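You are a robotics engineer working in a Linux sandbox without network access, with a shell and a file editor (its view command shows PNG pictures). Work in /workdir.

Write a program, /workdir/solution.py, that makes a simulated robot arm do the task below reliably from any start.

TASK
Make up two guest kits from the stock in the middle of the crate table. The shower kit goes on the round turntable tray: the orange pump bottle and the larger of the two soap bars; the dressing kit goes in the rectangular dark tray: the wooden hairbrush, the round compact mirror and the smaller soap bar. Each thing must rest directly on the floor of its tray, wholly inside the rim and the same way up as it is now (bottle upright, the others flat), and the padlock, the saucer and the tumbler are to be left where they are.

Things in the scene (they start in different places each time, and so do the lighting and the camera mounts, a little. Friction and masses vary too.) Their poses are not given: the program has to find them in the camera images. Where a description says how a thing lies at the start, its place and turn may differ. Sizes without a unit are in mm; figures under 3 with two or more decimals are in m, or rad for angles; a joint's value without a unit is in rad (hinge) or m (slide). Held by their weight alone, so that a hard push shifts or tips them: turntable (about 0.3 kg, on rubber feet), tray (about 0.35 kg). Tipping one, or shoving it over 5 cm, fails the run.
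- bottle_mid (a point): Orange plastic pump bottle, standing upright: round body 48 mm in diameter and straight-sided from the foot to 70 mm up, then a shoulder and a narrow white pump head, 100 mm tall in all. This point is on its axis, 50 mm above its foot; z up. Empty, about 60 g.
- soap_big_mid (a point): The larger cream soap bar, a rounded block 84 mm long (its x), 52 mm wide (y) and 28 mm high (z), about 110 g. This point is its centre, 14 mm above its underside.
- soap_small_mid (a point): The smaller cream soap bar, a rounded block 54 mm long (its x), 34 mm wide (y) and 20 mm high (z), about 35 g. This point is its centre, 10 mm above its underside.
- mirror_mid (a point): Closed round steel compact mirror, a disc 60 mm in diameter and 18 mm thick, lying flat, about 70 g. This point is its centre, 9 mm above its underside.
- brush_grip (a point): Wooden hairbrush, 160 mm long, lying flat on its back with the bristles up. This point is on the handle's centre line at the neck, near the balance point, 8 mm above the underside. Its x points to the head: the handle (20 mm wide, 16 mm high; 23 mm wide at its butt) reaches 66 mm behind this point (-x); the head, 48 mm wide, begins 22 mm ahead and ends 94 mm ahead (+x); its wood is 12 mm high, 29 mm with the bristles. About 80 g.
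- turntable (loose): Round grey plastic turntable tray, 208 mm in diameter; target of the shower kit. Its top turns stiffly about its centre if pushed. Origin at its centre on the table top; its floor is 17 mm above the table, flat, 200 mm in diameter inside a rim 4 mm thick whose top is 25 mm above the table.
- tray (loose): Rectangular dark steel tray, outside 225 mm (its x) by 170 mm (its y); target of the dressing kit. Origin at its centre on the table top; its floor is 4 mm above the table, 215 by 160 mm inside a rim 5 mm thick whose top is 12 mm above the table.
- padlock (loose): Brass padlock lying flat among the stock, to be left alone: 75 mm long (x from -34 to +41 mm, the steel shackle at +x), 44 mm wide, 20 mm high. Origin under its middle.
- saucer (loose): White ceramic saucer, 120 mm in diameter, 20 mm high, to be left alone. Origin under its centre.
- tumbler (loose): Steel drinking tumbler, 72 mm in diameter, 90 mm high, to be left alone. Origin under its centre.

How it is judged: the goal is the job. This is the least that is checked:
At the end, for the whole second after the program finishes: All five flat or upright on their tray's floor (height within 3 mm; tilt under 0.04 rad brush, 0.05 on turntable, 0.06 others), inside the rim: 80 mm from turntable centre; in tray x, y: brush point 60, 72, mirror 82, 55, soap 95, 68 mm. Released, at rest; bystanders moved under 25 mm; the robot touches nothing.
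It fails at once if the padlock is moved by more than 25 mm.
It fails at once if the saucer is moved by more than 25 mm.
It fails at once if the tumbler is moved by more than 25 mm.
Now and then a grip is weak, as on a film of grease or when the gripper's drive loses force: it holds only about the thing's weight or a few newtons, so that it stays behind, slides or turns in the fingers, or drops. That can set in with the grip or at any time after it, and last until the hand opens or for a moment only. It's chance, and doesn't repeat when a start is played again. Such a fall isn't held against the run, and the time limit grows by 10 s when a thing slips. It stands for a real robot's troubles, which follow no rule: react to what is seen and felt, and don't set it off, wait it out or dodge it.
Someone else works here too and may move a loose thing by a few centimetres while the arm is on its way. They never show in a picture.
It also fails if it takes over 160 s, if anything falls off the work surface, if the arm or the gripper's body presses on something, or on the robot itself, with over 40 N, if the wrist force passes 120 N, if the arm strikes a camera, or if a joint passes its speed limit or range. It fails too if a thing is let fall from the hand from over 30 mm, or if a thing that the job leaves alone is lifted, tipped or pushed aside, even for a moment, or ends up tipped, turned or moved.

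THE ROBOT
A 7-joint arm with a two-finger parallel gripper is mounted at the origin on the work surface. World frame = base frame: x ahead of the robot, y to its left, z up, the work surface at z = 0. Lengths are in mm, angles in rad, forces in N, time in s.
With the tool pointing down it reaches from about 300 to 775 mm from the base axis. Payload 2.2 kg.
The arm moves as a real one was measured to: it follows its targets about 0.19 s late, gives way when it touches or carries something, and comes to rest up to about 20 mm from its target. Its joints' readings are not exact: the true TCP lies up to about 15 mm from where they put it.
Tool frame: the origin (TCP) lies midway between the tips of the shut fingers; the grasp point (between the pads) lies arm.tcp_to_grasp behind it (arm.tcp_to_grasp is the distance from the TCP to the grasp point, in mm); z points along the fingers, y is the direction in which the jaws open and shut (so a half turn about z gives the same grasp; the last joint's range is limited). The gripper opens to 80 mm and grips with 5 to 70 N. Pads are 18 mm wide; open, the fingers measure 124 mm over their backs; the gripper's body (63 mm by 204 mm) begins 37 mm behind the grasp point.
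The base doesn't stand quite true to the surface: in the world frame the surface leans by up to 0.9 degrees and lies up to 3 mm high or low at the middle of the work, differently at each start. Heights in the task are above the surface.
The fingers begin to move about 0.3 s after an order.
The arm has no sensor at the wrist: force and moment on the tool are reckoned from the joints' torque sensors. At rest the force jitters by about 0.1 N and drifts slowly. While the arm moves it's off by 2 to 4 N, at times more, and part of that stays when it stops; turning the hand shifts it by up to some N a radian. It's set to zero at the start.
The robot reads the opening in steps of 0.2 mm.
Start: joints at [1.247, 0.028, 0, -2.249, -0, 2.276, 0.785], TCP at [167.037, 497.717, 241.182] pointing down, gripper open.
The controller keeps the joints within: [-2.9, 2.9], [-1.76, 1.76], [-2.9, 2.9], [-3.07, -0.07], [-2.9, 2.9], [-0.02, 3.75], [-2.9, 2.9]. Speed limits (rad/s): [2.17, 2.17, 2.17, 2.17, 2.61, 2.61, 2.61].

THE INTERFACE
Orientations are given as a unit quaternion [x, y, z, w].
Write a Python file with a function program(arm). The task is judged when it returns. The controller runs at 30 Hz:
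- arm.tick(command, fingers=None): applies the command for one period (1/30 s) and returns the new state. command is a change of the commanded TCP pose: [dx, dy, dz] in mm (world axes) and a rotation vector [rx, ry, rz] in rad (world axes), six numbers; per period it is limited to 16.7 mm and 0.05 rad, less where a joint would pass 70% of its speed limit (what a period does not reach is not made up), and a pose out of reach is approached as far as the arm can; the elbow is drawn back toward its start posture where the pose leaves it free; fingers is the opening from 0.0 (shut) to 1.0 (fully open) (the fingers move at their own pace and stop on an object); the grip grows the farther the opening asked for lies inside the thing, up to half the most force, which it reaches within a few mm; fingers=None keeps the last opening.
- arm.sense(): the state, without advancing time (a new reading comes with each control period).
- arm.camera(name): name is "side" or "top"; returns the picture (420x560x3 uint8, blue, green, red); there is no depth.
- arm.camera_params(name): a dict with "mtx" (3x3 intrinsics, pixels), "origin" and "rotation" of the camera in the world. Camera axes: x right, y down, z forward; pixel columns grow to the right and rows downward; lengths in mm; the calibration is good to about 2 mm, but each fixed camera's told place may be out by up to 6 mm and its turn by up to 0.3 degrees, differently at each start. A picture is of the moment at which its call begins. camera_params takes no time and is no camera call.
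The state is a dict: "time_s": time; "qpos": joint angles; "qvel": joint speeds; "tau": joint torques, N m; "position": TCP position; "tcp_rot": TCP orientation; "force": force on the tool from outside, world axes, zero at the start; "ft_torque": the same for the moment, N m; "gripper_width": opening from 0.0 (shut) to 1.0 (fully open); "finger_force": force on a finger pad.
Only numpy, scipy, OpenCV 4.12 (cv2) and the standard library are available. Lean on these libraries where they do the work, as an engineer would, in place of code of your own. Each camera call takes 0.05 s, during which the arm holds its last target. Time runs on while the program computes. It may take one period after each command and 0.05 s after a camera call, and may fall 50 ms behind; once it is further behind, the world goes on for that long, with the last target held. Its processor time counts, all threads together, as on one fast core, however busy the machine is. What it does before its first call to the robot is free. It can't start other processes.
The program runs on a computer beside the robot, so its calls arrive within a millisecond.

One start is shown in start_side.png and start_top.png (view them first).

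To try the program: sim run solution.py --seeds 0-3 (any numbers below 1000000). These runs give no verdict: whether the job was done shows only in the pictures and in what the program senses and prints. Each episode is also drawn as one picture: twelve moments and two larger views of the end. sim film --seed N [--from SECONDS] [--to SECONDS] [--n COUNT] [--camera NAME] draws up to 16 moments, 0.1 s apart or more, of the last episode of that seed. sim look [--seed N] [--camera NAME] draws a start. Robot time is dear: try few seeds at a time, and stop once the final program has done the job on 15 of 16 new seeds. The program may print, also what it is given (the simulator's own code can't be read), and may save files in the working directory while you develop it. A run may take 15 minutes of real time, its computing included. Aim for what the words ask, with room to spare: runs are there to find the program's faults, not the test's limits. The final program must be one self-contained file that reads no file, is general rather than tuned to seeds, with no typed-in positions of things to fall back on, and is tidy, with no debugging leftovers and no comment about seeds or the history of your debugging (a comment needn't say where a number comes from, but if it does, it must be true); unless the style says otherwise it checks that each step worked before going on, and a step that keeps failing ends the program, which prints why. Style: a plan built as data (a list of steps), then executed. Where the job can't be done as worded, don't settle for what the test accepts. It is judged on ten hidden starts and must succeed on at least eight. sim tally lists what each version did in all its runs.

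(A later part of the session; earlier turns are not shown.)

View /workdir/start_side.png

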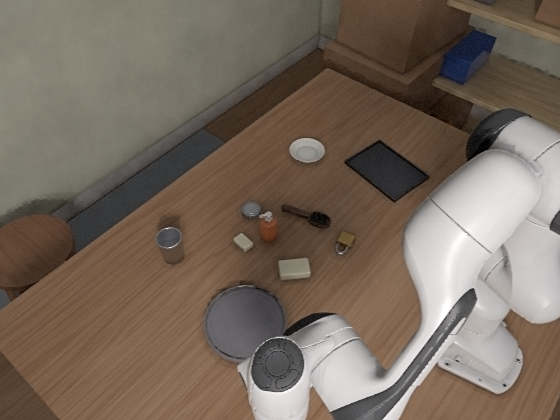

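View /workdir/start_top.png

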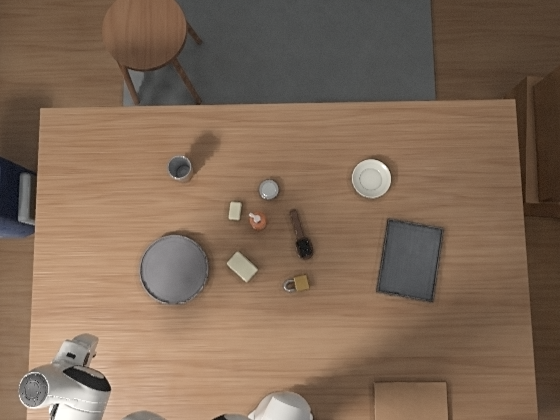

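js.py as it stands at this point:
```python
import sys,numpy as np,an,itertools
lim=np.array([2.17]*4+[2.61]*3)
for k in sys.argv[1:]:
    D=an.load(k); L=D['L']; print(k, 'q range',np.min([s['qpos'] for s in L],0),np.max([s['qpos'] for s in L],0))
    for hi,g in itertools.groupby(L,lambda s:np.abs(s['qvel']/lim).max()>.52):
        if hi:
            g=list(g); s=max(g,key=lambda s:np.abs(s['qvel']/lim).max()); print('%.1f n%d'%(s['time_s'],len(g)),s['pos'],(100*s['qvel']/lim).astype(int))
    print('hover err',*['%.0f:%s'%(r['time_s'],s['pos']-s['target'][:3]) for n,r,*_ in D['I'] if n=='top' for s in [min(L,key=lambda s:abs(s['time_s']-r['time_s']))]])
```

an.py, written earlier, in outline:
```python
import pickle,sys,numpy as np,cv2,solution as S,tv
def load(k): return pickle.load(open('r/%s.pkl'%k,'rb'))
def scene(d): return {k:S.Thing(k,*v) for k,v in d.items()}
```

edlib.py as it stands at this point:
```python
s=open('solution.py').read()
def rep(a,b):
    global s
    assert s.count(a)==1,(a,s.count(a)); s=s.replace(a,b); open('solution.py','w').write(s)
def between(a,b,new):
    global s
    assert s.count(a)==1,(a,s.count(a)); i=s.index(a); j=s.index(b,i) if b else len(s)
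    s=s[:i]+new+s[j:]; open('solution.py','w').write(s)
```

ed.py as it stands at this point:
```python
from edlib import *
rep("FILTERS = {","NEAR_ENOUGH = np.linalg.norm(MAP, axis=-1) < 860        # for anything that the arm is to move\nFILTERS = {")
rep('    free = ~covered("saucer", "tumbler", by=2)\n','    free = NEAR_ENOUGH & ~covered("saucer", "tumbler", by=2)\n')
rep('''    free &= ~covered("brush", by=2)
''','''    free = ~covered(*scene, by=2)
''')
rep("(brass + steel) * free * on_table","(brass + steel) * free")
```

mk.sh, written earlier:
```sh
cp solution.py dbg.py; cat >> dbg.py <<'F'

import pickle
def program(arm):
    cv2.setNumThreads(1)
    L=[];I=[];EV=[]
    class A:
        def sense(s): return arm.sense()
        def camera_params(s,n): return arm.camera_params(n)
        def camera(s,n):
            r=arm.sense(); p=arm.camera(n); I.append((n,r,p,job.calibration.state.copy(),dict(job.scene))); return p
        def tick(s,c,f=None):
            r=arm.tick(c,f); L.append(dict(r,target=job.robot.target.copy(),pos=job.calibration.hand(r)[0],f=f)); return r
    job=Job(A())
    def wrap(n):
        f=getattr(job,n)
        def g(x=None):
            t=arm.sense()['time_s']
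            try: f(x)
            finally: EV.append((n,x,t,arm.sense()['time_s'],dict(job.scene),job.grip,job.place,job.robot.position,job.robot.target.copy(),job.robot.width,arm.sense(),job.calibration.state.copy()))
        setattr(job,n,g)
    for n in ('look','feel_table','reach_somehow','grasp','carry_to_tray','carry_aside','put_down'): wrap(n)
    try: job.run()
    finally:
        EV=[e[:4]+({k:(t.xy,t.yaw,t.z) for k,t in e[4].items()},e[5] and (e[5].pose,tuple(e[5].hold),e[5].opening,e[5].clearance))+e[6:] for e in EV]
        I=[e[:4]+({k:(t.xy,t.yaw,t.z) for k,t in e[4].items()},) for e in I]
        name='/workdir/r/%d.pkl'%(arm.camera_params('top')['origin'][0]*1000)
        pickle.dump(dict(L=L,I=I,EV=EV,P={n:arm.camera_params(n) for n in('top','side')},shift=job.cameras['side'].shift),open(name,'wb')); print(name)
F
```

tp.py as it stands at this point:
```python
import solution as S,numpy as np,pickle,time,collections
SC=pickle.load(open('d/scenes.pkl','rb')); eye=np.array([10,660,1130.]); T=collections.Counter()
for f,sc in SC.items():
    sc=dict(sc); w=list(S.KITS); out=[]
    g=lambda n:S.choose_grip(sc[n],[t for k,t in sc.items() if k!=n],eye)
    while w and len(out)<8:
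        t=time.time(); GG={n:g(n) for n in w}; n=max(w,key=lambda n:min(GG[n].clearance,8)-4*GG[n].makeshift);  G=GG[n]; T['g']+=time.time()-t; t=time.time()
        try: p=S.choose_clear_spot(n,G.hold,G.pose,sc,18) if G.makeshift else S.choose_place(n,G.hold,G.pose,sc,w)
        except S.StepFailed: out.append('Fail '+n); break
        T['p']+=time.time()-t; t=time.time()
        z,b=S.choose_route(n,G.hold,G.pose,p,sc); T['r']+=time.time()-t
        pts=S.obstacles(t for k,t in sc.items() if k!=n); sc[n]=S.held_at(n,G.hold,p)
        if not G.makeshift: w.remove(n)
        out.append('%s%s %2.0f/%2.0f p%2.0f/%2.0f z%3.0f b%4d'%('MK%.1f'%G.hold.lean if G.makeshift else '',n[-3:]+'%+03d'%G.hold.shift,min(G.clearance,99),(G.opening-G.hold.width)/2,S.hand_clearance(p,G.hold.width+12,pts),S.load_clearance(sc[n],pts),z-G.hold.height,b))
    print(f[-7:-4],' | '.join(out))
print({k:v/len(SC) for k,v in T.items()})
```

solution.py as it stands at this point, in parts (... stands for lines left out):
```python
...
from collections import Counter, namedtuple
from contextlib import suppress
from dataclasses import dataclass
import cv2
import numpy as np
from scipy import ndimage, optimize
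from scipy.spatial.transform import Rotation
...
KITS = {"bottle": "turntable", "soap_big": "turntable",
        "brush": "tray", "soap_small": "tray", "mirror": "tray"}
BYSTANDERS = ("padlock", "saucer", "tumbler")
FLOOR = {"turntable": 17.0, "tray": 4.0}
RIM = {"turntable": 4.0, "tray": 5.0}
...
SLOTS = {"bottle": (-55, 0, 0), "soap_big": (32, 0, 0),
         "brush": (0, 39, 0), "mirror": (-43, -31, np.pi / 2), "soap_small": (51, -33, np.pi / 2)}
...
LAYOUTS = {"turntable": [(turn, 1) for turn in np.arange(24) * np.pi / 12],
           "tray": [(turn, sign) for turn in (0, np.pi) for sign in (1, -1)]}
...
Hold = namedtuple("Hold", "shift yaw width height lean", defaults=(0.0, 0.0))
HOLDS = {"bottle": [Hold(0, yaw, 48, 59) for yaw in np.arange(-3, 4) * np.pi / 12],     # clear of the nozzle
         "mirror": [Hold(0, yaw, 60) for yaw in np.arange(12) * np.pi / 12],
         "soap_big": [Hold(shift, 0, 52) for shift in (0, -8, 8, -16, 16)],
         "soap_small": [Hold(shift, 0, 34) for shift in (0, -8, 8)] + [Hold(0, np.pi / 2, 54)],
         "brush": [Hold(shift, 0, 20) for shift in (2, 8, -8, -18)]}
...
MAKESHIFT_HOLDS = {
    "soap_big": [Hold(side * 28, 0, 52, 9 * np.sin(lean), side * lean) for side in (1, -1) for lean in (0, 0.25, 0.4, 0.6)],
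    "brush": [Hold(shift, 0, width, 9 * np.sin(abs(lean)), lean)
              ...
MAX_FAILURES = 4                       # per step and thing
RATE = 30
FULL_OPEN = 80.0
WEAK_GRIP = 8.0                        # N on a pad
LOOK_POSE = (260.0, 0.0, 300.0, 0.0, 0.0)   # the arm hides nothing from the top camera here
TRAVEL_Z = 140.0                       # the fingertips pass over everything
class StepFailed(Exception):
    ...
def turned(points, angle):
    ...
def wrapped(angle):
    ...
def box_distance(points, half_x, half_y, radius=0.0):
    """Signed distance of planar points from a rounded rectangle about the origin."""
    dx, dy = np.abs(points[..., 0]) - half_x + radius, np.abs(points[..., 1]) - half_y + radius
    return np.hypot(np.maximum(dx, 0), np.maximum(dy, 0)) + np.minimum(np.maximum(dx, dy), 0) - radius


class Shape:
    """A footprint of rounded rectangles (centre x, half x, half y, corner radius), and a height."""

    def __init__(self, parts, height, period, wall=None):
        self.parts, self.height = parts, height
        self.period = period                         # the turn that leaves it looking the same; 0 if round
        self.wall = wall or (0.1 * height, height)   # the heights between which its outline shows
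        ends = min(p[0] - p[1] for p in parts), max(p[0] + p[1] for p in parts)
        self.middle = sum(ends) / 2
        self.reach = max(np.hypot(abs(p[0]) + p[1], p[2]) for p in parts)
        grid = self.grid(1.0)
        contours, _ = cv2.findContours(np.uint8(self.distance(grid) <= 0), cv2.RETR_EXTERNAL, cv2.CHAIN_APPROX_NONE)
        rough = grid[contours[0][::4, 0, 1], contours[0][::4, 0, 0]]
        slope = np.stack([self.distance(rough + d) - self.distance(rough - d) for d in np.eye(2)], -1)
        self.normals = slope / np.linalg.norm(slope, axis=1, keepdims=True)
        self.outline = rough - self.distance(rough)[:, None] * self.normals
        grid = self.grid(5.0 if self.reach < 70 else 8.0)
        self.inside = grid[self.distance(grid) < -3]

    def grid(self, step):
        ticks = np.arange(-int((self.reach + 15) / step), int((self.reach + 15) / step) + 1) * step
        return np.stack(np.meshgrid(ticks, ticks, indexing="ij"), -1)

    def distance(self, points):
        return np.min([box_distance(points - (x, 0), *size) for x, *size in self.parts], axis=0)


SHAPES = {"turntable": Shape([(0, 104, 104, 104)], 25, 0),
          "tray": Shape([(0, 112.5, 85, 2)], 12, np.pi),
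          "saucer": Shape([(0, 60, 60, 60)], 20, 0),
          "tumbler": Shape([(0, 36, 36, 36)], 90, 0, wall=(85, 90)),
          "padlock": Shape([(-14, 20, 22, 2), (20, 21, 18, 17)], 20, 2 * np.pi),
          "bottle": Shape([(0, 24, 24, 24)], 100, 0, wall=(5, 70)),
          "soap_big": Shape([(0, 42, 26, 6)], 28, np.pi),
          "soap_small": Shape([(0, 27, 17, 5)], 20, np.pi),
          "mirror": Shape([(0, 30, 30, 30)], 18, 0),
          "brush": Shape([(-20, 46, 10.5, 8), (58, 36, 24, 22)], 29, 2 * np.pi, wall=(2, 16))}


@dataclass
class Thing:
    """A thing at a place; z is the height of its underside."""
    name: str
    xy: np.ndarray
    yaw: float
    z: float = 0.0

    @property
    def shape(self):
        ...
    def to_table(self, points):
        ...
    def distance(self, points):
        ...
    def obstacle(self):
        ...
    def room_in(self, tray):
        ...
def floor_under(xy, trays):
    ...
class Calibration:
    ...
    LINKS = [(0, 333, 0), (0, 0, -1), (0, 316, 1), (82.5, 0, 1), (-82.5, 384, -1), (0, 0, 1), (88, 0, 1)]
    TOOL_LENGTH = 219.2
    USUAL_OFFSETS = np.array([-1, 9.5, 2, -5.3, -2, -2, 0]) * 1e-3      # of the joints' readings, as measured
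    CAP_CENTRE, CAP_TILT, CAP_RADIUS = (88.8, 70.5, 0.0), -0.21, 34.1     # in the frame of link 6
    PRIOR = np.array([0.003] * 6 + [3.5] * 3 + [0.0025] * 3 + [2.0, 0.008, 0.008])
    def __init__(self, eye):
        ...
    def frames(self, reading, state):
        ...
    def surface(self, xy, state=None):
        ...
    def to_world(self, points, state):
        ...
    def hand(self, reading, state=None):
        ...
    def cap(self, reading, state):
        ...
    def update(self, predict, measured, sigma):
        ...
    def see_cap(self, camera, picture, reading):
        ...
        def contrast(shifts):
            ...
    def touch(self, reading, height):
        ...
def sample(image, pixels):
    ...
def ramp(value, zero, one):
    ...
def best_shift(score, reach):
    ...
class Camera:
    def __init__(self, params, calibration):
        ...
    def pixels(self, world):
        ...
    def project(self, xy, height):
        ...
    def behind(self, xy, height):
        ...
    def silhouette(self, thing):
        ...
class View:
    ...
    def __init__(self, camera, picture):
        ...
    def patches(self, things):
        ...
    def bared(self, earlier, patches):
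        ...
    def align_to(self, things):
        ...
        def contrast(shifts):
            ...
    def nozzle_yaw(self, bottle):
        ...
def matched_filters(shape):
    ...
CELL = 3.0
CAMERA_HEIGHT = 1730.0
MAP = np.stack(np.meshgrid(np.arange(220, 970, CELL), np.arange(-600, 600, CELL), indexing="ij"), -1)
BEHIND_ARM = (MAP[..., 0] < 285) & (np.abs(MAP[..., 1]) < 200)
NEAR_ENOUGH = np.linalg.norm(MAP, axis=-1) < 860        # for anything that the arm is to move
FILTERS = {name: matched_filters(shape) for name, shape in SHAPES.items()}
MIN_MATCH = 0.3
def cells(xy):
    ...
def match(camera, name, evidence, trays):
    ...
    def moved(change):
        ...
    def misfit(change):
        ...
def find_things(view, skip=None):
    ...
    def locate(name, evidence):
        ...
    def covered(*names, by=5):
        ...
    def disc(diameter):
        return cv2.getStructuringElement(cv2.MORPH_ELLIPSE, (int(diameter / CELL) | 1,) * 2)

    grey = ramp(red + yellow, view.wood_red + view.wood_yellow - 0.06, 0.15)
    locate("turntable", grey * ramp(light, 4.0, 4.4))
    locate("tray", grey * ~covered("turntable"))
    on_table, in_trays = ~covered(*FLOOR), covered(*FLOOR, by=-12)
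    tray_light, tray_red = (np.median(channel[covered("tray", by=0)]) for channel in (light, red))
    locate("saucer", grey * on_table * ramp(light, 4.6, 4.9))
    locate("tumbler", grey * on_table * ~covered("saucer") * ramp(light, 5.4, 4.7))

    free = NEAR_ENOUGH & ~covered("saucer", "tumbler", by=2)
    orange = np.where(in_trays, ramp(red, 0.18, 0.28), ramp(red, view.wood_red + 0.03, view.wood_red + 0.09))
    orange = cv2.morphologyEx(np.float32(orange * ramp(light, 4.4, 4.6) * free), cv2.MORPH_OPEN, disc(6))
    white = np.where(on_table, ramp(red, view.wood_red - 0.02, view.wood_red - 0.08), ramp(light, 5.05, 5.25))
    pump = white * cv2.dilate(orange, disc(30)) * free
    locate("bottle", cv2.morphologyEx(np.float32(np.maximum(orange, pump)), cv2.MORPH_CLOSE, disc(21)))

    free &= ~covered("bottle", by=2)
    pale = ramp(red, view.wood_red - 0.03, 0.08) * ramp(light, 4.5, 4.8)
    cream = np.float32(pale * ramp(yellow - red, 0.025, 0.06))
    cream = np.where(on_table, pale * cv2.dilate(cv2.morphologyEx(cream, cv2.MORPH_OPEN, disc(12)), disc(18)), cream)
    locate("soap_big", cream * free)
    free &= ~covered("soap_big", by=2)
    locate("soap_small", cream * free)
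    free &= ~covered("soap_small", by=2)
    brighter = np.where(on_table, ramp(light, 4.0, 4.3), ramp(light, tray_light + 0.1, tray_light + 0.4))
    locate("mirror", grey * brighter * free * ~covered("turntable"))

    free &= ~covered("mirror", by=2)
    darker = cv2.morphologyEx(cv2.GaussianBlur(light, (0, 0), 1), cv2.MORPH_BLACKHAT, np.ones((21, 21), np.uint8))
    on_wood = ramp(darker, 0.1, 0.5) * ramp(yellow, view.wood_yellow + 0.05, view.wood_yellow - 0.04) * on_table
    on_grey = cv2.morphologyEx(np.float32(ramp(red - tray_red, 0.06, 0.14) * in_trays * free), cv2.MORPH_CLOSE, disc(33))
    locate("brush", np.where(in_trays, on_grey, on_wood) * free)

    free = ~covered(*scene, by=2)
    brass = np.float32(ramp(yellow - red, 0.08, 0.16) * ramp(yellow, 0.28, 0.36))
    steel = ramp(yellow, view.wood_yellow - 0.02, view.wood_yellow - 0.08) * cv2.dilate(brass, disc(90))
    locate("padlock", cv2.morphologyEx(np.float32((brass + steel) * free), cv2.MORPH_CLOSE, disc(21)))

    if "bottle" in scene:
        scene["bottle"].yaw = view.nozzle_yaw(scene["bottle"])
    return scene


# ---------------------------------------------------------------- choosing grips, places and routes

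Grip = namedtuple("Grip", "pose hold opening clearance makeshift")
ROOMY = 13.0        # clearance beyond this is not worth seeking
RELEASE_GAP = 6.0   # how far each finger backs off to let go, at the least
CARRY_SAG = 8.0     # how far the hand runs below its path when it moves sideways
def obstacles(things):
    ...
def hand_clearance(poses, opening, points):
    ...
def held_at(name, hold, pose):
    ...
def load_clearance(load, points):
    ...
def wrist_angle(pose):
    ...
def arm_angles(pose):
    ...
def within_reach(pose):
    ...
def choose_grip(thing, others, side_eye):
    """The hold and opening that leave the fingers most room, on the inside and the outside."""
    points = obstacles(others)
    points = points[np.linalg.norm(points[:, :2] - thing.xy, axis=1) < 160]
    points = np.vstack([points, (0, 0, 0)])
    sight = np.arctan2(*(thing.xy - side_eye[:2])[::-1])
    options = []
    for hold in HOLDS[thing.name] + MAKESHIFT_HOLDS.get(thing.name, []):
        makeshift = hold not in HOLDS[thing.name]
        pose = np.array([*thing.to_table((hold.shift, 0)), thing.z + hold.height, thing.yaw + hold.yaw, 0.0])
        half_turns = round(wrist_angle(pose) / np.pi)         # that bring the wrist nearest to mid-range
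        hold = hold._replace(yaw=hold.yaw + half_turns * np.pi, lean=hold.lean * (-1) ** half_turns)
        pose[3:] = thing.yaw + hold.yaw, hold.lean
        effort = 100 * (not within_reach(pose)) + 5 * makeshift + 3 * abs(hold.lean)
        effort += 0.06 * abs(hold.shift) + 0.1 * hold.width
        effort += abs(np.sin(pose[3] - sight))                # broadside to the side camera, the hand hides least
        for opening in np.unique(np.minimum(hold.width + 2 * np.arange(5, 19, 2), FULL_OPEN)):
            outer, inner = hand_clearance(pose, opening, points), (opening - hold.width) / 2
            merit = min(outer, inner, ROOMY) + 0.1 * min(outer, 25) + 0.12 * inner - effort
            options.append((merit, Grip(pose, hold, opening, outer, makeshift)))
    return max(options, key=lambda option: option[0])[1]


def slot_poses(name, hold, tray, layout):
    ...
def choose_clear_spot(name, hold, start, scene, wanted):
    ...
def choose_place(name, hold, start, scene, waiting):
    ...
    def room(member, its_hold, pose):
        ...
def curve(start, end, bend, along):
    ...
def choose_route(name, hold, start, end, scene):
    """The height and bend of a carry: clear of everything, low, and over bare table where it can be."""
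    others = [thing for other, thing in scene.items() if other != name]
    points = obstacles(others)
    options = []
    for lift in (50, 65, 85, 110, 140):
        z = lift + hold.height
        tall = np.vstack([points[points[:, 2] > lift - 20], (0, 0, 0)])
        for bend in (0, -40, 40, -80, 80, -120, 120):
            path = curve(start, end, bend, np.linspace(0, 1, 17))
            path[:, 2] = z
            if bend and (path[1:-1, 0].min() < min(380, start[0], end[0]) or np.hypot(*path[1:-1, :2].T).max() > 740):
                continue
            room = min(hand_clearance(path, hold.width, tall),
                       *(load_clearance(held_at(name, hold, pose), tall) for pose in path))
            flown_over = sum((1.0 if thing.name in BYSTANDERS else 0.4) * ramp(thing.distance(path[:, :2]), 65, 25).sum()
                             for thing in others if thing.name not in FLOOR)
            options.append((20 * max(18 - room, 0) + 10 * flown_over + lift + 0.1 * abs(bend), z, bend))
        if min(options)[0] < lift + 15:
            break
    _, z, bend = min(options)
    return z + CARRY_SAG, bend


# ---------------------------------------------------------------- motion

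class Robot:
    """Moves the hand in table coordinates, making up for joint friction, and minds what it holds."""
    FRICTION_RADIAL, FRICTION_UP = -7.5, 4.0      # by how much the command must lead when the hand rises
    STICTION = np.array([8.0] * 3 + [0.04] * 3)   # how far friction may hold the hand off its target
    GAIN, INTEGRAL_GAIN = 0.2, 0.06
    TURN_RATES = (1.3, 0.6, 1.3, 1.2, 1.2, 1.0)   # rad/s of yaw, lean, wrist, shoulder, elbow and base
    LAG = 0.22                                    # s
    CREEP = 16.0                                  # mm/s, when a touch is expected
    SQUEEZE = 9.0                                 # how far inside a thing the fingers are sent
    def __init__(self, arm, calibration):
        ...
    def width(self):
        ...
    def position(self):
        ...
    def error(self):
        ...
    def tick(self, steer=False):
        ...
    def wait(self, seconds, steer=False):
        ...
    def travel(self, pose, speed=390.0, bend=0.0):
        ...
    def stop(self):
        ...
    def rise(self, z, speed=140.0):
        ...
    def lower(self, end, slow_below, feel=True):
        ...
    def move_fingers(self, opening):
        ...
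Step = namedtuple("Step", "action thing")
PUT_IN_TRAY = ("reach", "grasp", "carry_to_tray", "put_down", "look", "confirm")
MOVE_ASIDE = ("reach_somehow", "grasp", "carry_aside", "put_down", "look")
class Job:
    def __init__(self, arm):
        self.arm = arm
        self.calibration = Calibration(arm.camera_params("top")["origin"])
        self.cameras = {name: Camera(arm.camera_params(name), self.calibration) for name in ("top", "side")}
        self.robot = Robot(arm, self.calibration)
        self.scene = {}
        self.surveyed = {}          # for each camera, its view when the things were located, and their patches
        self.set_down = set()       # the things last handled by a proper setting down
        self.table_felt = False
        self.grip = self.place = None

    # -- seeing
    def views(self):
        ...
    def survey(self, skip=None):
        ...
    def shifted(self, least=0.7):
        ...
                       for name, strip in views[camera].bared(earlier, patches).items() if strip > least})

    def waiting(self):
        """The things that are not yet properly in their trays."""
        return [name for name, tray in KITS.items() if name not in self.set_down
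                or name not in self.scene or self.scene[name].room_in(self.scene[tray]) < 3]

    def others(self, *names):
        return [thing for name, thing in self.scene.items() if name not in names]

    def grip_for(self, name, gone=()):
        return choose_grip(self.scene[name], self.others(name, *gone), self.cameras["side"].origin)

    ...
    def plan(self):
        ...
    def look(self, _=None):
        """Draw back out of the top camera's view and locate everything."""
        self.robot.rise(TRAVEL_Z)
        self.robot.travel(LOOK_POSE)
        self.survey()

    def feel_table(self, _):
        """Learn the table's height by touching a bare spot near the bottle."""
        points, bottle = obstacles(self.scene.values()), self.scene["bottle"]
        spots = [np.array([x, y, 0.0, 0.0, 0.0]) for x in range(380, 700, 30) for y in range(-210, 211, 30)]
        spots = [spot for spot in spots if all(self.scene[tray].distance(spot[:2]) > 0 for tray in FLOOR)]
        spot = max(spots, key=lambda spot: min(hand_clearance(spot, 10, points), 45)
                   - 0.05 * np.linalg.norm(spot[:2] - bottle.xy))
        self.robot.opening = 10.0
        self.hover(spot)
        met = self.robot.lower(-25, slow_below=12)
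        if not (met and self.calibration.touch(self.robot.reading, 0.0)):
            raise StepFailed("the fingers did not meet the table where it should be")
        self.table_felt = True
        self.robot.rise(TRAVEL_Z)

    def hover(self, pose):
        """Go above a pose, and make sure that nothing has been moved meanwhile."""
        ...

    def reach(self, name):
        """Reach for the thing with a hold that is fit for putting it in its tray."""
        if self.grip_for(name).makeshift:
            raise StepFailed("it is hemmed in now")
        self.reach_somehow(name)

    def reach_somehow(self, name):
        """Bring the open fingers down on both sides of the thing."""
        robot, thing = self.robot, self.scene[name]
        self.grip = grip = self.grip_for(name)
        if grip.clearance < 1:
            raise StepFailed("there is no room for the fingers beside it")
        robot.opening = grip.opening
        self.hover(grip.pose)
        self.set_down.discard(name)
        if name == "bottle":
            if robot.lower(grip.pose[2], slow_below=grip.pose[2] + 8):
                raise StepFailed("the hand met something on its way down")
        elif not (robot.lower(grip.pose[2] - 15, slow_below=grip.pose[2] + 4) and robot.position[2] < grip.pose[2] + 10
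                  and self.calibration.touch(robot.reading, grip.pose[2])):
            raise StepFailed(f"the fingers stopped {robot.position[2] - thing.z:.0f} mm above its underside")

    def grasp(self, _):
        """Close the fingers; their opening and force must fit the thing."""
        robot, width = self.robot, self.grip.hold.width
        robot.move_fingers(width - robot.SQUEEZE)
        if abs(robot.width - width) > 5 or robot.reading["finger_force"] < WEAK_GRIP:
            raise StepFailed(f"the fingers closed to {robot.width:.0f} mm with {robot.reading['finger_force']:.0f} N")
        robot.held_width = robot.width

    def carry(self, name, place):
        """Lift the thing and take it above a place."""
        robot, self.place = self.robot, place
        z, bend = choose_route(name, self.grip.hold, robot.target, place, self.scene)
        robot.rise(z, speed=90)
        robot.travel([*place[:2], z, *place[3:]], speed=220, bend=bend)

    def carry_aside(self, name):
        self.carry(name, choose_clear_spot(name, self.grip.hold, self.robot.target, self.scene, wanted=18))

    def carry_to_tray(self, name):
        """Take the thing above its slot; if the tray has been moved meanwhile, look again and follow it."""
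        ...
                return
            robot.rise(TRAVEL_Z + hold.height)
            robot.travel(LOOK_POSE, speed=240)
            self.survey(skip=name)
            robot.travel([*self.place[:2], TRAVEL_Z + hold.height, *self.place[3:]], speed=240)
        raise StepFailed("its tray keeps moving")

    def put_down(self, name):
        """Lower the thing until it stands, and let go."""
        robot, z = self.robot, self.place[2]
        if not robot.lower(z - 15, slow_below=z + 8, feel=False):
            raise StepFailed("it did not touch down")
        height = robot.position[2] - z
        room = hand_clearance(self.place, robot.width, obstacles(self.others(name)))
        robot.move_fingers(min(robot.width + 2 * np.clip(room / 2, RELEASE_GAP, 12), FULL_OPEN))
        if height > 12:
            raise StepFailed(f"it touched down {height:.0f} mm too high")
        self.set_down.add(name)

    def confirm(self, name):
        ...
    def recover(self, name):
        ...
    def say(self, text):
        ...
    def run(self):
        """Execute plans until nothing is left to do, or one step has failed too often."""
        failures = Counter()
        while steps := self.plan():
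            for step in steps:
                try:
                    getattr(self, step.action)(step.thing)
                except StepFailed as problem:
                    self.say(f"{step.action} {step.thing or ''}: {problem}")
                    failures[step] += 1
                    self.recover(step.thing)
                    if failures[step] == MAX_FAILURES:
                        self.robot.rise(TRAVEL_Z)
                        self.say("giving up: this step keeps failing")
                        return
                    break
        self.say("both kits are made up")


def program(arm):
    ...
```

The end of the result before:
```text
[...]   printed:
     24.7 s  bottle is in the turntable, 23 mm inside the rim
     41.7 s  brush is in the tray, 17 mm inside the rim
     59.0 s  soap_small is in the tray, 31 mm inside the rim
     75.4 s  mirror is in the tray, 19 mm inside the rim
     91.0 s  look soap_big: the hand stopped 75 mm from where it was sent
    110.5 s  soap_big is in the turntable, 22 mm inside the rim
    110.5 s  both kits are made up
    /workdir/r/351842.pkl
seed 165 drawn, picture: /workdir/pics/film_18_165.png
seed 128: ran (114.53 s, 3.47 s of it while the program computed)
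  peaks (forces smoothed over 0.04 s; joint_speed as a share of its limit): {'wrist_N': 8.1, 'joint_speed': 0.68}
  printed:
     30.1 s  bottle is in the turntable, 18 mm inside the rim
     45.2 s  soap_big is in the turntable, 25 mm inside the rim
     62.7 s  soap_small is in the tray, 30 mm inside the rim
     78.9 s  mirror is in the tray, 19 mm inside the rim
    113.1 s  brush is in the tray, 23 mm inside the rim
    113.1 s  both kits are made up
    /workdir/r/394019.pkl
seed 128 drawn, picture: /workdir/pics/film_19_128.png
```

```bash
cd /workdir; python3 an.py 373644 394019 351842| grep -vE "carry|grasp"; python3 js.py 351842 394019 | cut -c1-200; python3 - <<'E'
import an,numpy as np
from scipy.spatial.transform import Rotation as R
np.set_printoptions(precision=2)
D=an.load('351842')
for a,b in ((75.5,93),):
  for s in [s for s in D['L'] if a<s['time_s']<b][::14]:
    t=s['target']; e=(R.from_euler('xyz',[np.pi,t[4],t[3]])*R.from_quat(s['tcp_rot']).inv()).as_rotvec()
    print('%.1f'%s['time_s'],t.round(2),(s['pos']-t[:3]).round(),e,s['qpos'])
E
sim tally | tail -5; sim film --seed 165 --from 78 --to 89 --n 12 --camera side
```

```text
== 373644 side shift [1.3 1.5]
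  0.0  3.2 look           None       
  3.3  3.1 feel_table     None       
  6.8  2.9 look           None       
  9.8  6.8 feel_table     None       
 16.6  4.9 reach_somehow  bottle     err [-0.8 -0.   0.7] clr 41 open 80
 26.6  3.0 put_down       bottle     err [-1.9  0.6 -5.7]
 29.6  4.5 look           bottle     landed (hand x,y) [ 2.7 -0.4] world [-1.   2.5] yaw 39.8
 34.1  5.5 reach_somehow  brush      err [ 0.9  0.1 -0. ] clr 78 open 54
 43.6  2.4 put_down       brush      err [0.1 0.4 3.4]
 46.0  3.6 look           brush      landed (hand x,y) [ 7.7 -1.4] world [ 7.8 -0.1] yaw -1.6
 49.6  4.7 reach_somehow  soap_small err [1.2 0.6 0.2] clr 19 open 68
 59.5  2.7 put_down       soap_small err [0.3 0.7 0.5]
 62.2  4.3 look           soap_small landed (hand x,y) [-0.5  0.6] world [-0.5 -0.6] yaw -0.8
 66.6  4.4 reach_somehow  mirror     err [1.1 0.1 0. ] clr 24 open 80
 76.9  2.7 put_down       mirror     err [0.5 1.  0.6]
 79.6  4.2 look           mirror     landed (hand x,y) [ 0.3 -0.7] world [0.6 0.4] yaw 34.6
 83.8  5.1 reach_somehow  soap_big   err [ 0.7 -0.7 -0.4] clr 5 open 80
 91.8  2.6 put_down       soap_big   err [-0.8 -1.1 -0.3]
 94.4  4.3 look           soap_big   landed (hand x,y) [-3.5  2.5] world [-4.2  0.8] yaw -0.4
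 98.7  4.4 reach_somehow  soap_big   err [ 1.5 -0.   0.1] clr 29 open 80
109.7  3.1 put_down       soap_big   err [2.4 0.9 0.9]
112.8  3.9 look           soap_big   landed (hand x,y) [-5.4 -3.3] world [-6.2  1.5] yaw -2.2
[ 0.5  0.2  0.1  0.4 -0.1 -0.3 -0.3 -0.3  1.1  0.4 -0.1  0.5  0.8 -0.1  0.9]
== 394019 side shift [-0.3  0.5]
  0.0  3.2 look           None       
  3.4  7.4 feel_table     None       
 10.8  5.8 reach_somehow  bottle     err [-1.2 -0.3  0.5] clr 39 open 80
 22.7  2.8 put_down       bottle     err [-1.2 -0.  -5. ]
 25.5  4.6 look           bottle     landed (hand x,y) [-3.6  1.2] world [ 1.7 -3.4] yaw 9.9
 30.1  5.4 reach_somehow  soap_big   err [ 0.3 -0.1  0.1] clr 29 open 80
 39.5  2.1 put_down       soap_big   err [ 1.7 -0.9  3.9]
 41.6  3.6 look           soap_big   landed (hand x,y) [ 0.1 -1.6] world [-1.  -1.2] yaw -1.9
 45.2  4.4 reach_somehow  soap_small err [ 0.9 -0.5 -0.1] clr 21 open 80
 56.1  2.5 put_down       soap_small err [-0.3 -0.6  1.8]
 58.7  4.0 look           soap_small landed (hand x,y) [1.8 2.5] world [-2.7  1.4] yaw -1.8
 62.7  6.1 reach_somehow  mirror     err [ 0.9 -0.   0.2] clr 38 open 80
 72.5  2.5 put_down       mirror     err [0.9 1.  0.6]
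 74.9  4.0 look           mirror     landed (hand x,y) [-1.4  1.1] world [-0.9 -1.5] yaw 36.5
 78.9  5.6 reach_somehow  brush      err [ 1.2 -1.5 -0.3] clr 8 open 54
 88.5  2.7 put_down       brush      err [ 0.9 -1.7  1.9]
 91.2  3.9 look           brush      landed (hand x,y) [-2.2  0.5] world [-2.2  0.2] yaw -1.2
 95.1  5.8 reach_somehow  brush      err [ 0.9 -0.   0.1] clr 32 open 54
106.5  2.6 put_down       brush      err [0.6 1.6 1.2]
109.1  4.0 look           brush      landed (hand x,y) [-1.7 -2.6] world [-1.4 -2.8] yaw -1.4
[ 0.9  0.1  0.2  0.1 -0.1 -0.2  0.  -0.4  1.2  0.2  0.4  0.9  0.1 -0.6  0.5]
== 351842 side shift [-1.9  1.5]
  0.0  3.2 look           None       
  3.3  6.1 feel_table     None       
  9.4  4.7 reach_somehow  bottle     err [0.6 0.2 0.8] clr 415 open 80
 18.3  2.5 put_down       bottle     err [ 0.3 -0.8 -1.9]
 20.8  4.0 look           bottle     landed (hand x,y) [-1.1  1.1] world [-0.  -1.6] yaw -5.0
 24.7  5.3 reach_somehow  brush      err [ 0.8 -0.2  0.3] clr 66 open 54
 35.1  2.8 put_down       brush      err [ 0.1 -0.1  0.5]
 37.9  3.8 look           brush      landed (hand x,y) [-1.   1.6] world [-1.3  1.4] yaw -3.4
 41.7  6.0 reach_somehow  soap_small err [ 1.  -0.3  0. ] clr 23 open 80
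 51.6  2.8 put_down       soap_small err [-0.3 -1.5  0.4]
 54.4  4.7 look           soap_small landed (hand x,y) [ 1.1 -4.1] world [3.8 1.9] yaw 1.3
 59.0  5.0 reach_somehow  mirror     err [ 1.1 -0.1  0.1] clr 108 open 80
 68.1  2.6 put_down       mirror     err [ 0.2 -0.8  0.3]
 70.7  4.6 look           mirror     landed (hand x,y) [-0.1 -0.8] world [0.8 0.1] yaw 18.2
 75.4  5.1 reach_somehow  soap_big   err [ 1.8 -0.5 -0.3] clr 17 open 80
 84.4  2.3 put_down       soap_big   err [2.7 2.3 6. ]
 86.7  4.3 look           soap_big   landed (hand x,y) [-31.7 -86.7] world [ -2.7 -92.3] yaw 0.0
 91.4  1.9 look           None       
 93.3  5.5 reach_somehow  soap_big   err [ 1.1 -0.   0.3] clr 37 open 80
104.0  2.5 put_down       soap_big   err [-1.7 -0.2  0.6]
106.5  4.0 look           soap_big   landed (hand x,y) [2.3 0.1] world [ 2.3 -0.5] yaw 2.3
[-0.4 -0.5  0.3 -0.   0.1  0.2 -0.9 -0.1 -0.  -1.4 -0.2 -0.3  0.3  0.7 -0.6]
351842 q range [-1.4 -1.  -0.4 -2.9 -0.3  1.9 -1.7] [ 1.2  0.9  1.3 -1.7  1.1  3.4  1.8]
4.3 n13 [319.9 103.7 213.1] [16 58  6 17 14 31  5]
26.1 n22 [467.6 -14.6 213.7] [  0  60   0  47  23   5 -63]
40.1 n14 [ 370.3 -124.   212.5] [ 11 -58  11 -25   5 -27  21]
43.7 n7 [414.2 -90.9 175.3] [  0  27  -2  17   6   6 -54]
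76.8 n26 [ 491.7 -142.5  201. ] [ -1  52  -2  45  56   6 -68]
88.7 n29 [563.2 -87.1 185.1] [-57 -48  69 -22  48 -21 -12]
94.4 n26 [405.2 -50.5 239.4] [ -8  64   0  39 -23  16   0]
109.2 n22 [330.2 117.7 251.8] [-21 -56 -15 -22 -13 -30 -27]
hover err 2:[ 1.7  4.2 -3.8] 5:[-3.8 -4.  -3. ] 12:[-3.3  0.1 -2.1] 18:[-2.5 -1.3 -3.7] 24:[5.2 2.3 0.1] 28:[ 0.7  1.  -6.9] 35:[ 3.  -2.2 -8.1] 41:[ 3.8 -4.   1. ] 45:[-5.7  2.5 -2.3] 51:[ 3.3 -3.6 -
394019 q range [-0.8 -1.  -0.4 -2.9 -0.3  1.9 -2.3] [ 1.2  0.9  0.6 -1.6  0.7  3.3  1.7]
4.6 n27 [417.2  24.6 246.1] [  5  63   0  40  24  14 -16]
31.4 n20 [447.8 -25.1 205.6] [ -4  65  -1  42 -42  10  62]
43.7 n13 [ 339.3 -140.8  212. ] [ 23 -57   6 -20   5 -31 -11]
46.4 n19 [383.5 -75.1 236.4] [-6 59 -6 34 -5 18 -2]
61.4 n7 [343.9 110.9 253.5] [-28 -52   0 -23  -3 -25  28]
64.7 n12 [419.9 113.7 181.6] [  5  28   0  18  10   6 -54]
80.3 n21 [ 488.2 -122.4  206. ] [  0  57   0  43  68  10 -64]
93.4 n21 [450.2 -69.  201.3] [ 20 -64 -10 -27   5 -41  10]
96.3 n23 [397.  -47.7 244. ] [ -7  62  -3  36 -19  17   0]
111.6 n20 [345.2 190.1 234.3] [-17 -55 -11 -31  -9 -21 -12]
hover err 2:[ 1.7  4.2 -3.8] 7:[-0.1 -0.3 -6. ] 15:[ 4.3  1.  -7.4] 23:[-0.8  3.4 -6.2] 30:[ 6.3 -3.8 -0.6] 33:[-0.2 -0.7 -9.3] 39:[-2.3  1.6 -4.1] 45:[ 5.7 -2.5  0.1] 47:[ 0.4  3.2 -5.8] 56:[ 6.1  3.
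75.5 [260.15  -0.09 299.93   0.    -0.  ] [ 5. -3.  0.] [ 0.01  0.02 -0.02] [-0.39 -1.02  0.39 -2.88  0.34  1.9   0.48]
76.0 [330.66 -41.94 268.37   0.06  -0.12] [-47.  30.  27.] [ 0.02 -0.03  0.05] [-0.39 -0.98  0.37 -2.9   0.34  2.02  0.47]
76.4 [ 458.43 -117.77  211.16    0.18   -0.33] [-67.  36.  35.] [ 0.04 -0.04  0.05] [-0.41 -0.49  0.24 -2.82  0.34  2.61  0.2 ]
76.9 [ 591.66 -196.84  151.52    0.3    -0.56] [-72.  40.  36.] [ 0.02 -0.07  0.05] [-0.36  0.08  0.1  -2.44  0.85  2.84 -0.5 ]
77.4 [ 617.39 -212.11  140.      0.32   -0.6 ] [-13.   1.  -6.] [ 0.02 -0.02  0.02] [-0.48  0.42  0.18 -2.09  1.04  2.84 -0.82]
77.8 [ 617.39 -212.11  140.      0.32   -0.6 ] [-6.  4. -3.] [ 0.01 -0.01  0.01] [-0.51  0.43  0.21 -2.08  1.04  2.84 -0.82]
78.4 [ 617.39 -212.11  133.      0.32   -0.6 ] [-4.  3.  5.] [-0.   -0.    0.01] [-0.53  0.43  0.23 -2.07  1.03  2.84 -0.82]
78.9 [ 617.39 -212.11   85.      0.32   -0.6 ] [-2.  1. 19.] [ 0.01 -0.   -0.01] [-0.59  0.52  0.3  -2.04  1.06  2.89 -0.9 ]
79.3 [ 617.39 -212.11   37.16    0.32   -0.6 ] [-0.  1. 15.] [ 0.01  0.01 -0.  ] [-0.67  0.67  0.4  -1.98  1.13  2.99 -1.05]
79.8 [ 617.39 -212.11   14.82    0.32   -0.6 ] [ 2. -1.  3.] [0.01 0.01 0.  ] [-0.73  0.78  0.47 -1.92  1.14  3.06 -1.12]
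80.3 [ 617.39 -212.11    5.79    0.32   -0.6 ] [ 1. -0. -0.] [0.   0.01 0.01] [-0.77  0.83  0.52 -1.91  1.14  3.09 -1.14]
80.7 [ 617.39 -212.11    9.55    0.32   -0.6 ] [ 1. -1.  1.] [0.01 0.03 0.01] [-0.82  0.84  0.58 -1.92  1.1   3.13 -1.14]
81.2 [ 617.39 -212.11    9.95    0.32   -0.6 ] [-1. -2.  0.] [ 0.02  0.03 -0.01] [-0.85  0.85  0.6  -1.94  1.04  3.14 -1.12]
81.7 [ 617.39 -212.11   44.75    0.32   -0.6 ] [ -1.  -1. -25.] [0.01 0.02 0.01] [-0.87  0.83  0.62 -1.97  0.96  3.15 -1.02]
82.1 [ 617.39 -212.     63.08    0.32   -0.6 ] [ 1. -1. -3.] [0.02 0.02 0.01] [-0.85  0.71  0.59 -2.02  0.89  3.1  -0.89]
82.6 [ 617.39 -161.37   63.08    0.32   -0.6 ] [ -0. -36.  -5.] [ 0.    0.01 -0.  ] [-0.84  0.71  0.6  -2.04  0.86  3.1  -0.85]
83.1 [ 617.39 -122.11   63.08    0.32   -0.6 ] [-1.  1. -2.] [ 0.    0.   -0.01] [-0.81  0.71  0.7  -2.13  0.83  3.23 -0.75]
83.5 [ 617.39 -122.11   63.08    0.32   -0.6 ] [-1.  2. -1.] [ 0.   -0.   -0.01] [-0.82  0.71  0.7  -2.15  0.73  3.24 -0.65]
84.0 [ 617.39 -122.11   63.08    0.32   -0.6 ] [-1.  3. -1.] [ 0.   -0.   -0.01] [-0.84  0.71  0.7  -2.16  0.62  3.25 -0.56]
84.5 [ 617.39 -122.11   62.08    0.32   -0.6 ] [-1.  3.  0.] [ 0.   -0.   -0.01] [-0.85  0.71  0.7  -2.18  0.53  3.25 -0.47]
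84.9 [ 617.39 -122.11   31.61    0.32   -0.6 ] [-3. -0. 11.] [ 0.01 -0.   -0.  ] [-0.85  0.77  0.68 -2.17  0.42  3.3  -0.4 ]
85.4 [ 617.39 -122.11   15.18    0.32   -0.6 ] [-0. -0. -1.] [0.01 0.   0.  ] [-0.84  0.86  0.66 -2.14  0.31  3.35 -0.34]
85.9 [ 617.39 -122.11    7.41    0.32   -0.6 ] [ 3. -0.  4.] [0.01 0.02 0.  ] [-0.83  0.87  0.64 -2.13  0.23  3.36 -0.27]
86.3 [ 617.39 -122.11   16.33    0.32   -0.6 ] [ 4.  2. -4.] [0.01 0.02 0.01] [-0.83  0.87  0.63 -2.14  0.17  3.37 -0.21]
86.8 [ 617.39 -122.11   20.33    0.32   -0.6 ] [ 2.  2. -9.] [0.   0.02 0.01] [-0.83  0.87  0.62 -2.14  0.11  3.37 -0.16]
87.3 [ 617.39 -122.11   75.4     0.32   -0.6 ] [  2.  -2. -33.] [0.02 0.04 0.02] [-0.85  0.79  0.63 -2.19  0.08  3.36 -0.09]
87.7 [ 617.39 -122.11  140.      0.32   -0.6 ] [  2.  -1. -25.] [0.01 0.02 0.  ] [-0.96  0.61  0.74 -2.24  0.07  3.22 -0.03]
88.2 [ 601.1  -116.54  147.29    0.31   -0.57] [14. -6. -6.] [ 0.01  0.04 -0.02] [-1.    0.54  0.79 -2.27  0.07  3.16 -0.  ]
88.7 [470.02 -71.76 205.97   0.19  -0.35] [ 93. -15. -21.] [-0.09  0.17 -0.07] [-1.23  0.3   1.07 -2.44  0.28  3.06  0.02]
89.1 [336.13 -26.01 265.92   0.07  -0.13] [127. -38. -72.] [-0.12  0.17 -0.13] [-1.23 -0.23  1.12 -2.6   0.86  2.62 -0.22]
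89.6 [260.24  -0.08 299.89   0.    -0.  ] [ 95. -27. -33.] [-0.04  0.13 -0.1 ] [-0.84 -0.8   0.76 -2.77  0.71  2.13  0.08]
90.1 [260.   0. 300.   0.   0.] [ 69. -26. -25.] [-0.01  0.12 -0.07] [-0.72 -0.88  0.66 -2.83  0.63  2.1   0.16]
90.5 [260.   0. 300.   0.   0.] [ 67. -25. -24.] [-0.02  0.11 -0.07] [-0.65 -0.85  0.59 -2.83  0.56  2.12  0.21]
91.0 [260.   0. 300.   0.   0.] [ 67. -25. -24.] [-0.02  0.11 -0.07] [-0.59 -0.82  0.53 -2.83  0.51  2.14  0.26]
91.5 [300.22 -15.09 285.68   0.     0.  ] [ 18. -11. -11.] [-0.01  0.08 -0.05] [-0.54 -0.81  0.48 -2.84  0.44  2.13  0.33]
91.9 [270.73  -4.03 296.18   0.     0.  ] [ 40. -18. -21.] [-0.02  0.07 -0.04] [-0.48 -0.82  0.43 -2.85  0.4   2.11  0.36]
92.4 [260.   0. 300.   0.   0.] [ 20.  -9. -11.] [-0.02  0.08 -0.05] [-0.42 -0.98  0.39 -2.91  0.39  2.    0.4 ]
version 5, dbg.py: 2 runs, on seeds 0-1; peak wrist force 13 N, highest fall 0 mm, largest shift of a thing to be left alone 0 mm
version 6, dbg.py: 3 runs, on seeds 1-3; peak wrist force 13 N, highest fall 0 mm, largest shift of a thing to be left alone 0 mm
version 7, dbg.py: 4 runs, on seeds 5,15,23,35; peak wrist force 11 N, highest fall 0 mm, largest shift of a thing to be left alone 0 mm
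version 8, dbg.py: 3 runs, on seeds 35,128,165; peak wrist force 11 N, highest fall 0 mm, largest shift of a thing to be left alone 0 mm
The program as it stands hasn't run.
picture: /workdir/pics/part_0_165.png
```

View /workdir/pics/part_0_165.png

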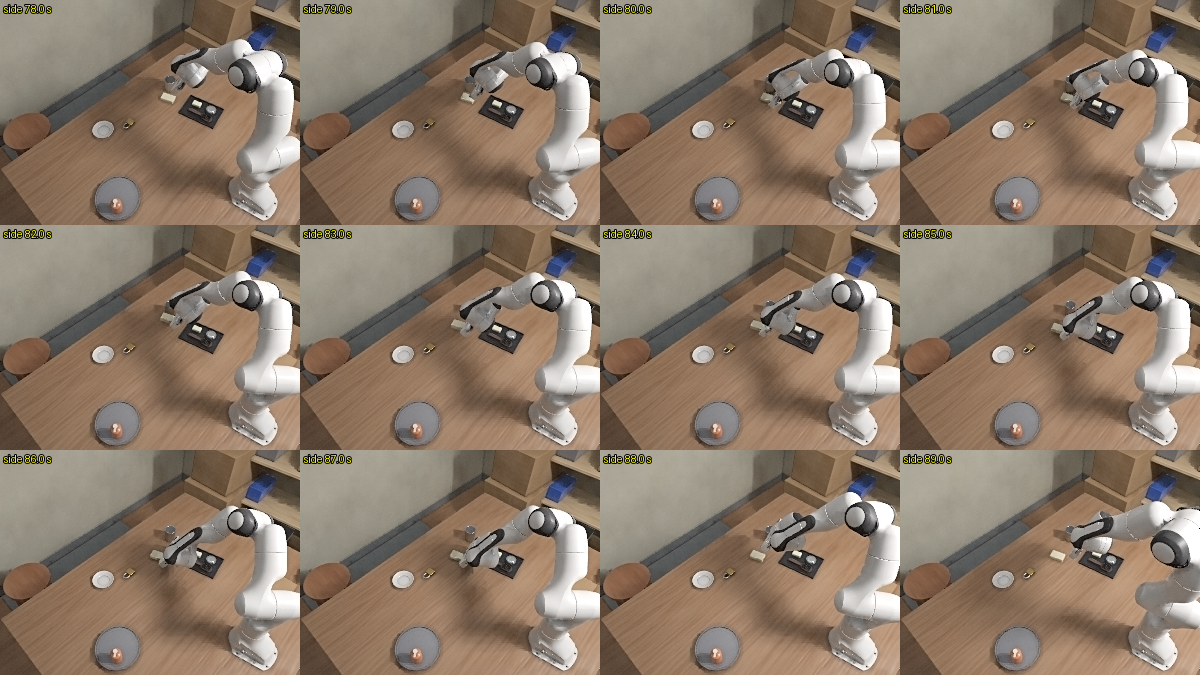

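```bash
cd /workdir; cat > ed.py <<'E'
from edlib import *
rep('''        self.robot.rise(TRAVEL_Z)
        self.robot.travel(LOOK_POSE)
''','''        self.robot.rise(TRAVEL_Z)
        if self.robot.target[4]:
            self.robot.travel([*self.robot.target[:2], TRAVEL_Z + 40, self.robot.target[3], 0.0])
        self.robot.travel(LOOK_POSE)
''')
rep("(1.3, 0.6, 1.3, 1.2, 1.2, 1.0)","(1.3, 0.3, 1.3, 1.2, 1.2, 1.0)")
rep('''    points = points[np.linalg.norm(points[:, :2] - thing.xy, axis=1) < 160]
    points = np.vstack([points, (0, 0, 0)])
''','''    points = points[thing.distance(points[:, :2]) > 0]        # a rim that it lies on is not in the way
''')
rep('''    points = obstacles(others)
    points = points[thing''','''    points = obstacles(others)
    points = points[(np.linalg.norm(points[:, :2] - thing.xy, axis=1) < 200) | (points[:, 2] > 50)]
    points = points[thing''')
rep("    z: float = 0.0\n","    z: float = 0.0\n    fallen: bool = False\n")
rep('''        scene["bottle"].yaw = view.nozzle_yaw(scene["bottle"])
''','''        scene["bottle"].yaw = view.nozzle_yaw(scene["bottle"])
        overhang = covered("bottle", by=45) & ~covered("bottle", "brush", by=6)
        scene["bottle"].fallen = orange[overhang].sum() * CELL ** 2 > 450
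''')
rep("or name not in self.scene or self.scene[name].room_in(self.scene[tray]) < 3]","or self.scene[name].fallen or self.scene[name].room_in(self.scene[tray]) < 3]")
between("    def reach_somehow","    def carry(self",'''    def reach_somehow(self, name):
        """Bring the open fingers down on both sides of the thing."""
        robot, grip = self.robot, self.grip_for(name)
        if self.scene[name].fallen:
            raise StepFailed("it lies on its side, and this program cannot stand it up")
        if grip.clearance < 2 or not within_reach(grip.pose):
            raise StepFailed("the fingers cannot get beside it")
        self.grip, robot.opening, z = grip, grip.opening, grip.pose[2]
        self.hover(grip.pose)
        self.set_down.discard(name)
        if name == "bottle":
            robot.lower(z, slow_below=z + 8)
        else:                                   # flat things are held with the fingertips down on the floor
            tips = grip.pose[:2] + turned([(0, -grip.opening / 2), (0, grip.opening / 2)], grip.pose[3])
            floors = {floor_under(tip, self.trays()) for tip in tips}
            z = max(floors) + grip.hold.height
            if robot.lower(z - 15, slow_below=z + 4) and len(floors) == 1 and robot.position[2] < z + 8:
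                self.calibration.touch(robot.reading, z)
        if abs(robot.position[2] - z) > 7:
            raise StepFailed(f"the fingers stopped {robot.position[2] - z:+.0f} mm from the height for the hold")

    def grasp(self, name):
        """Close the fingers; their opening and force must fit the thing."""
        robot, width = self.robot, self.grip.hold.width
        self.held = name
        robot.move_fingers(width - robot.SQUEEZE)
        if abs(robot.width - width) > 5 or robot.reading["finger_force"] < WEAK_GRIP:
            raise StepFailed(f"the fingers closed to {robot.width:.0f} mm with {robot.reading['finger_force']:.0f} N")
        robot.held_width = robot.width

''')
between("    def put_down","    def say",'''    def release(self):
        """Open the fingers, by up to half of the room there is behind them."""
        robot, width = self.robot, self.grip.hold.width
        room = hand_clearance(robot.target, width, obstacles(self.others(self.held)))
        robot.move_fingers(min(width + 2 * np.clip(room / 2, RELEASE_GAP, 12), FULL_OPEN))
        self.held = None

    def put_down(self, name):
        """Lower the thing until it stands, and let go."""
        robot, z = self.robot, self.place[2]
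        if not robot.lower(z - 15, slow_below=z + 8, feel=False):
            raise StepFailed("it did not touch down")
        height = robot.position[2] - z
        self.release()
        if height > 12:
            raise StepFailed(f"it touched down {height:.0f} mm too high")
        self.set_down.add(name)

    def confirm(self, name):
        """The last look must show the thing inside its tray."""
        if name in self.waiting():
            raise StepFailed(f"it is not standing clear inside the {KITS[name]}'s rim")
        room = self.scene[name].room_in(self.scene[KITS[name]])
        self.say(f"{name} is in the {KITS[name]}, {room:.0f} mm inside the rim")

    # -- execution

    def recover(self):
        """Stop, put down safely whatever is still between the fingers, and let go."""
        robot = self.robot
        robot.stop()
        if self.held and robot.width > robot.opening + 2:
            hold = self.grip.hold
            with suppress(StepFailed):
                if robot.target[2] - hold.height > 35:
                    spot = choose_clear_spot(self.held, hold, robot.target, self.scene, wanted=8)
                    robot.travel([*spot[:2], *robot.target[2:]], speed=150)
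            floor = floor_under(robot.target[:2], self.trays()) + hold.height
            robot.lower(floor - 15, slow_below=floor + 12, feel=False)
        if self.held:
            self.release()
        self.scene = {}

''')
rep("self.recover(step.thing)","self.recover()")
rep("        self.grip = self.place = None\n","        self.grip = self.place = None\n        self.held = None            # the thing that the fingers are closed on\n")
rep("    def others(self,","    def trays(self):\n        return [self.scene[tray] for tray in FLOOR]\n\n    def others(self,")
rep("spots = [spot for spot in spots if all(self.scene[tray].distance(spot[:2]) > 0 for tray in FLOOR)]","spots = [spot for spot in spots if not floor_under(spot[:2], self.trays())]")
E
python3 ed.py
python3 - <<'E'
import solution as S,numpy as np,cv2,glob,pickle,an,tv
cv2.setNumThreads(1)
src=open('solution.py').read().replace('        scene["bottle"].fallen =','        OV.append(orange[overhang].sum() * CELL ** 2)\n        scene["bottle"].fallen =')
import types,sys; M=types.ModuleType('M'); sys.modules['M']=M; M.OV=[]; exec(src,M.__dict__)
for f in sorted(glob.glob('looks/*'))[::2]:
    M.find_things(M.View(M.Camera(tv.P,M.Calibration(tv.P['origin'])),cv2.imread(f)))
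print('starts',np.percentile(M.OV,[50,90,99,100])); M.OV.clear()
for f in glob.glob('r/*.pkl'):
    D=an.load(f[2:-4]); P=D['P']['top']
    for n,x,t0,t1,*_ in D['EV'][-14:]:
        if n=='look':
            im=[i for i in D['I'] if i[0]=='top' and i[1]['time_s']<=t1][-1]; M.find_things(M.View(M.Camera(P,M.Calibration(P['origin'])),im[2]))
print('turntable',np.percentile(M.OV,[50,90,99,100])); M.OV.clear()
# painted lying bottle
SC=pickle.load(open('d/scenes.pkl','rb'))
for f in list(SC)[:6]:
  for where in ('bottle','turntable'):
    I=cv2.imread(f); cam=M.Camera(tv.P,M.Calibration(tv.P['origin'])); b=SC[f]['bottle']
    m=np.zeros(I.shape[:2],np.uint8); cv2.circle(m,tuple(np.int32(cam.project(b.xy,50))),15,1,-1); I=cv2.inpaint(I,m,3,cv2.INPAINT_TELEA)
    c=SC[f][where].xy
    for pts,col in (([(-45,-24),(25,-24),(37,-10),(37,10),(25,24),(-45,24)],(85,125,190)),([(37,-9),(55,-9),(55,9),(37,9)],(205,208,212))):
        cv2.fillPoly(I,[np.int32(cam.project(c+S.turned(pts,1.),24)*16)],col,cv2.LINE_AA,4)
    M.find_things(M.View(cam,I))
print('lying',np.round(M.OV))
E
sh mk.sh; python3 - <<'E'
s=open('/workdir/dbg.py').read()
s=s.replace("r=arm.tick(c,f); L.append","""r=arm.tick(c,f)
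            if job.held in FAKE and job.robot.held_width and job.place is not None and np.linalg.norm(job.robot.target[:2]-job.grip.pose[:2])>30 and np.linalg.norm(job.robot.target[:2]-job.place[:2])<FAKE[job.held]:
                del FAKE[job.held]; r=dict(r,finger_force=3.)
            L.append""").replace("    job=Job(A())","""    FAKE={'bottle':70,'soap_small':60}; job=Job(A()); sh=job.shifted; once=[1]
    def shifted(least=.7):
        r=sh(least)
        return ['tray'] if job.held=='brush' and once and once.pop() else r
    job.shifted=shifted""")
open('/workdir/inj.py','w').write(s)
E
sim run inj.py --seeds 7 | tee o.txt;  python3 an.py $(grep -oE 'r/[0-9]+' o.txt | cut -c3-)
```

```text
starts [ 60.3 237.5 404.3 572.7]
seed 7: ran (43.42 s, 3.32 s of it while the program computed)
  peaks (forces smoothed over 0.04 s; joint_speed as a share of its limit): {'wrist_N': 7.54, 'joint_speed': 0.62}
  printed:
     16.0 s  carry_to_tray bottle: the grip gave way
     25.7 s  reach bottle: moved meanwhile: turntable
     31.0 s  reach bottle: moved meanwhile: turntable
     36.1 s  reach bottle: moved meanwhile: turntable
     41.5 s  reach bottle: moved meanwhile: turntable
     42.1 s  giving up: this step keeps failing
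    /workdir/r/327679.pkl
seed 7 drawn, picture: /workdir/pics/film_20_7.png
1 run
== 327679 side shift [-1.4  0.9]
  0.0  3.1 look           None       
  3.2  6.3 feel_table     None       
  9.5  3.9 reach_somehow  bottle     err [-2.   1.1  0.5] clr 34 open 80
 13.4  0.8 grasp          bottle     err [-0.8  1.1 -0.1] w 46.5 F 35.0
 14.2  1.8 carry_to_tray  bottle     
 20.4  3.1 look           None       
 23.7  2.0 reach_somehow  bottle     err [-2.4  2.3 58.7] clr 51 open 80
 26.1  2.9 look           None       
 29.0  2.0 reach_somehow  bottle     err [-2.6  1.4 58.7] clr 51 open 80
 31.4  2.7 look           None       
 34.2  2.0 reach_somehow  bottle     err [-2.9  1.2 58.7] clr 51 open 80
 36.5  2.9 look           None       
 39.5  2.0 reach_somehow  bottle     err [-3.   1.1 58.7] clr 51 open 80
[ 0.4 -0.2  0.5  0.1 -0.1  0.1 -0.7 -0.5  0.2 -0.2 -0.3  0.5  1.4  0.8  1.1]
Traceback (most recent call last):
  File "<stdin>", line 12, in <module>
  File "<string>", line 445, in find_things
  File "<string>", line 412, in locate
M.StepFailed: the soap_small is not to be seen
```

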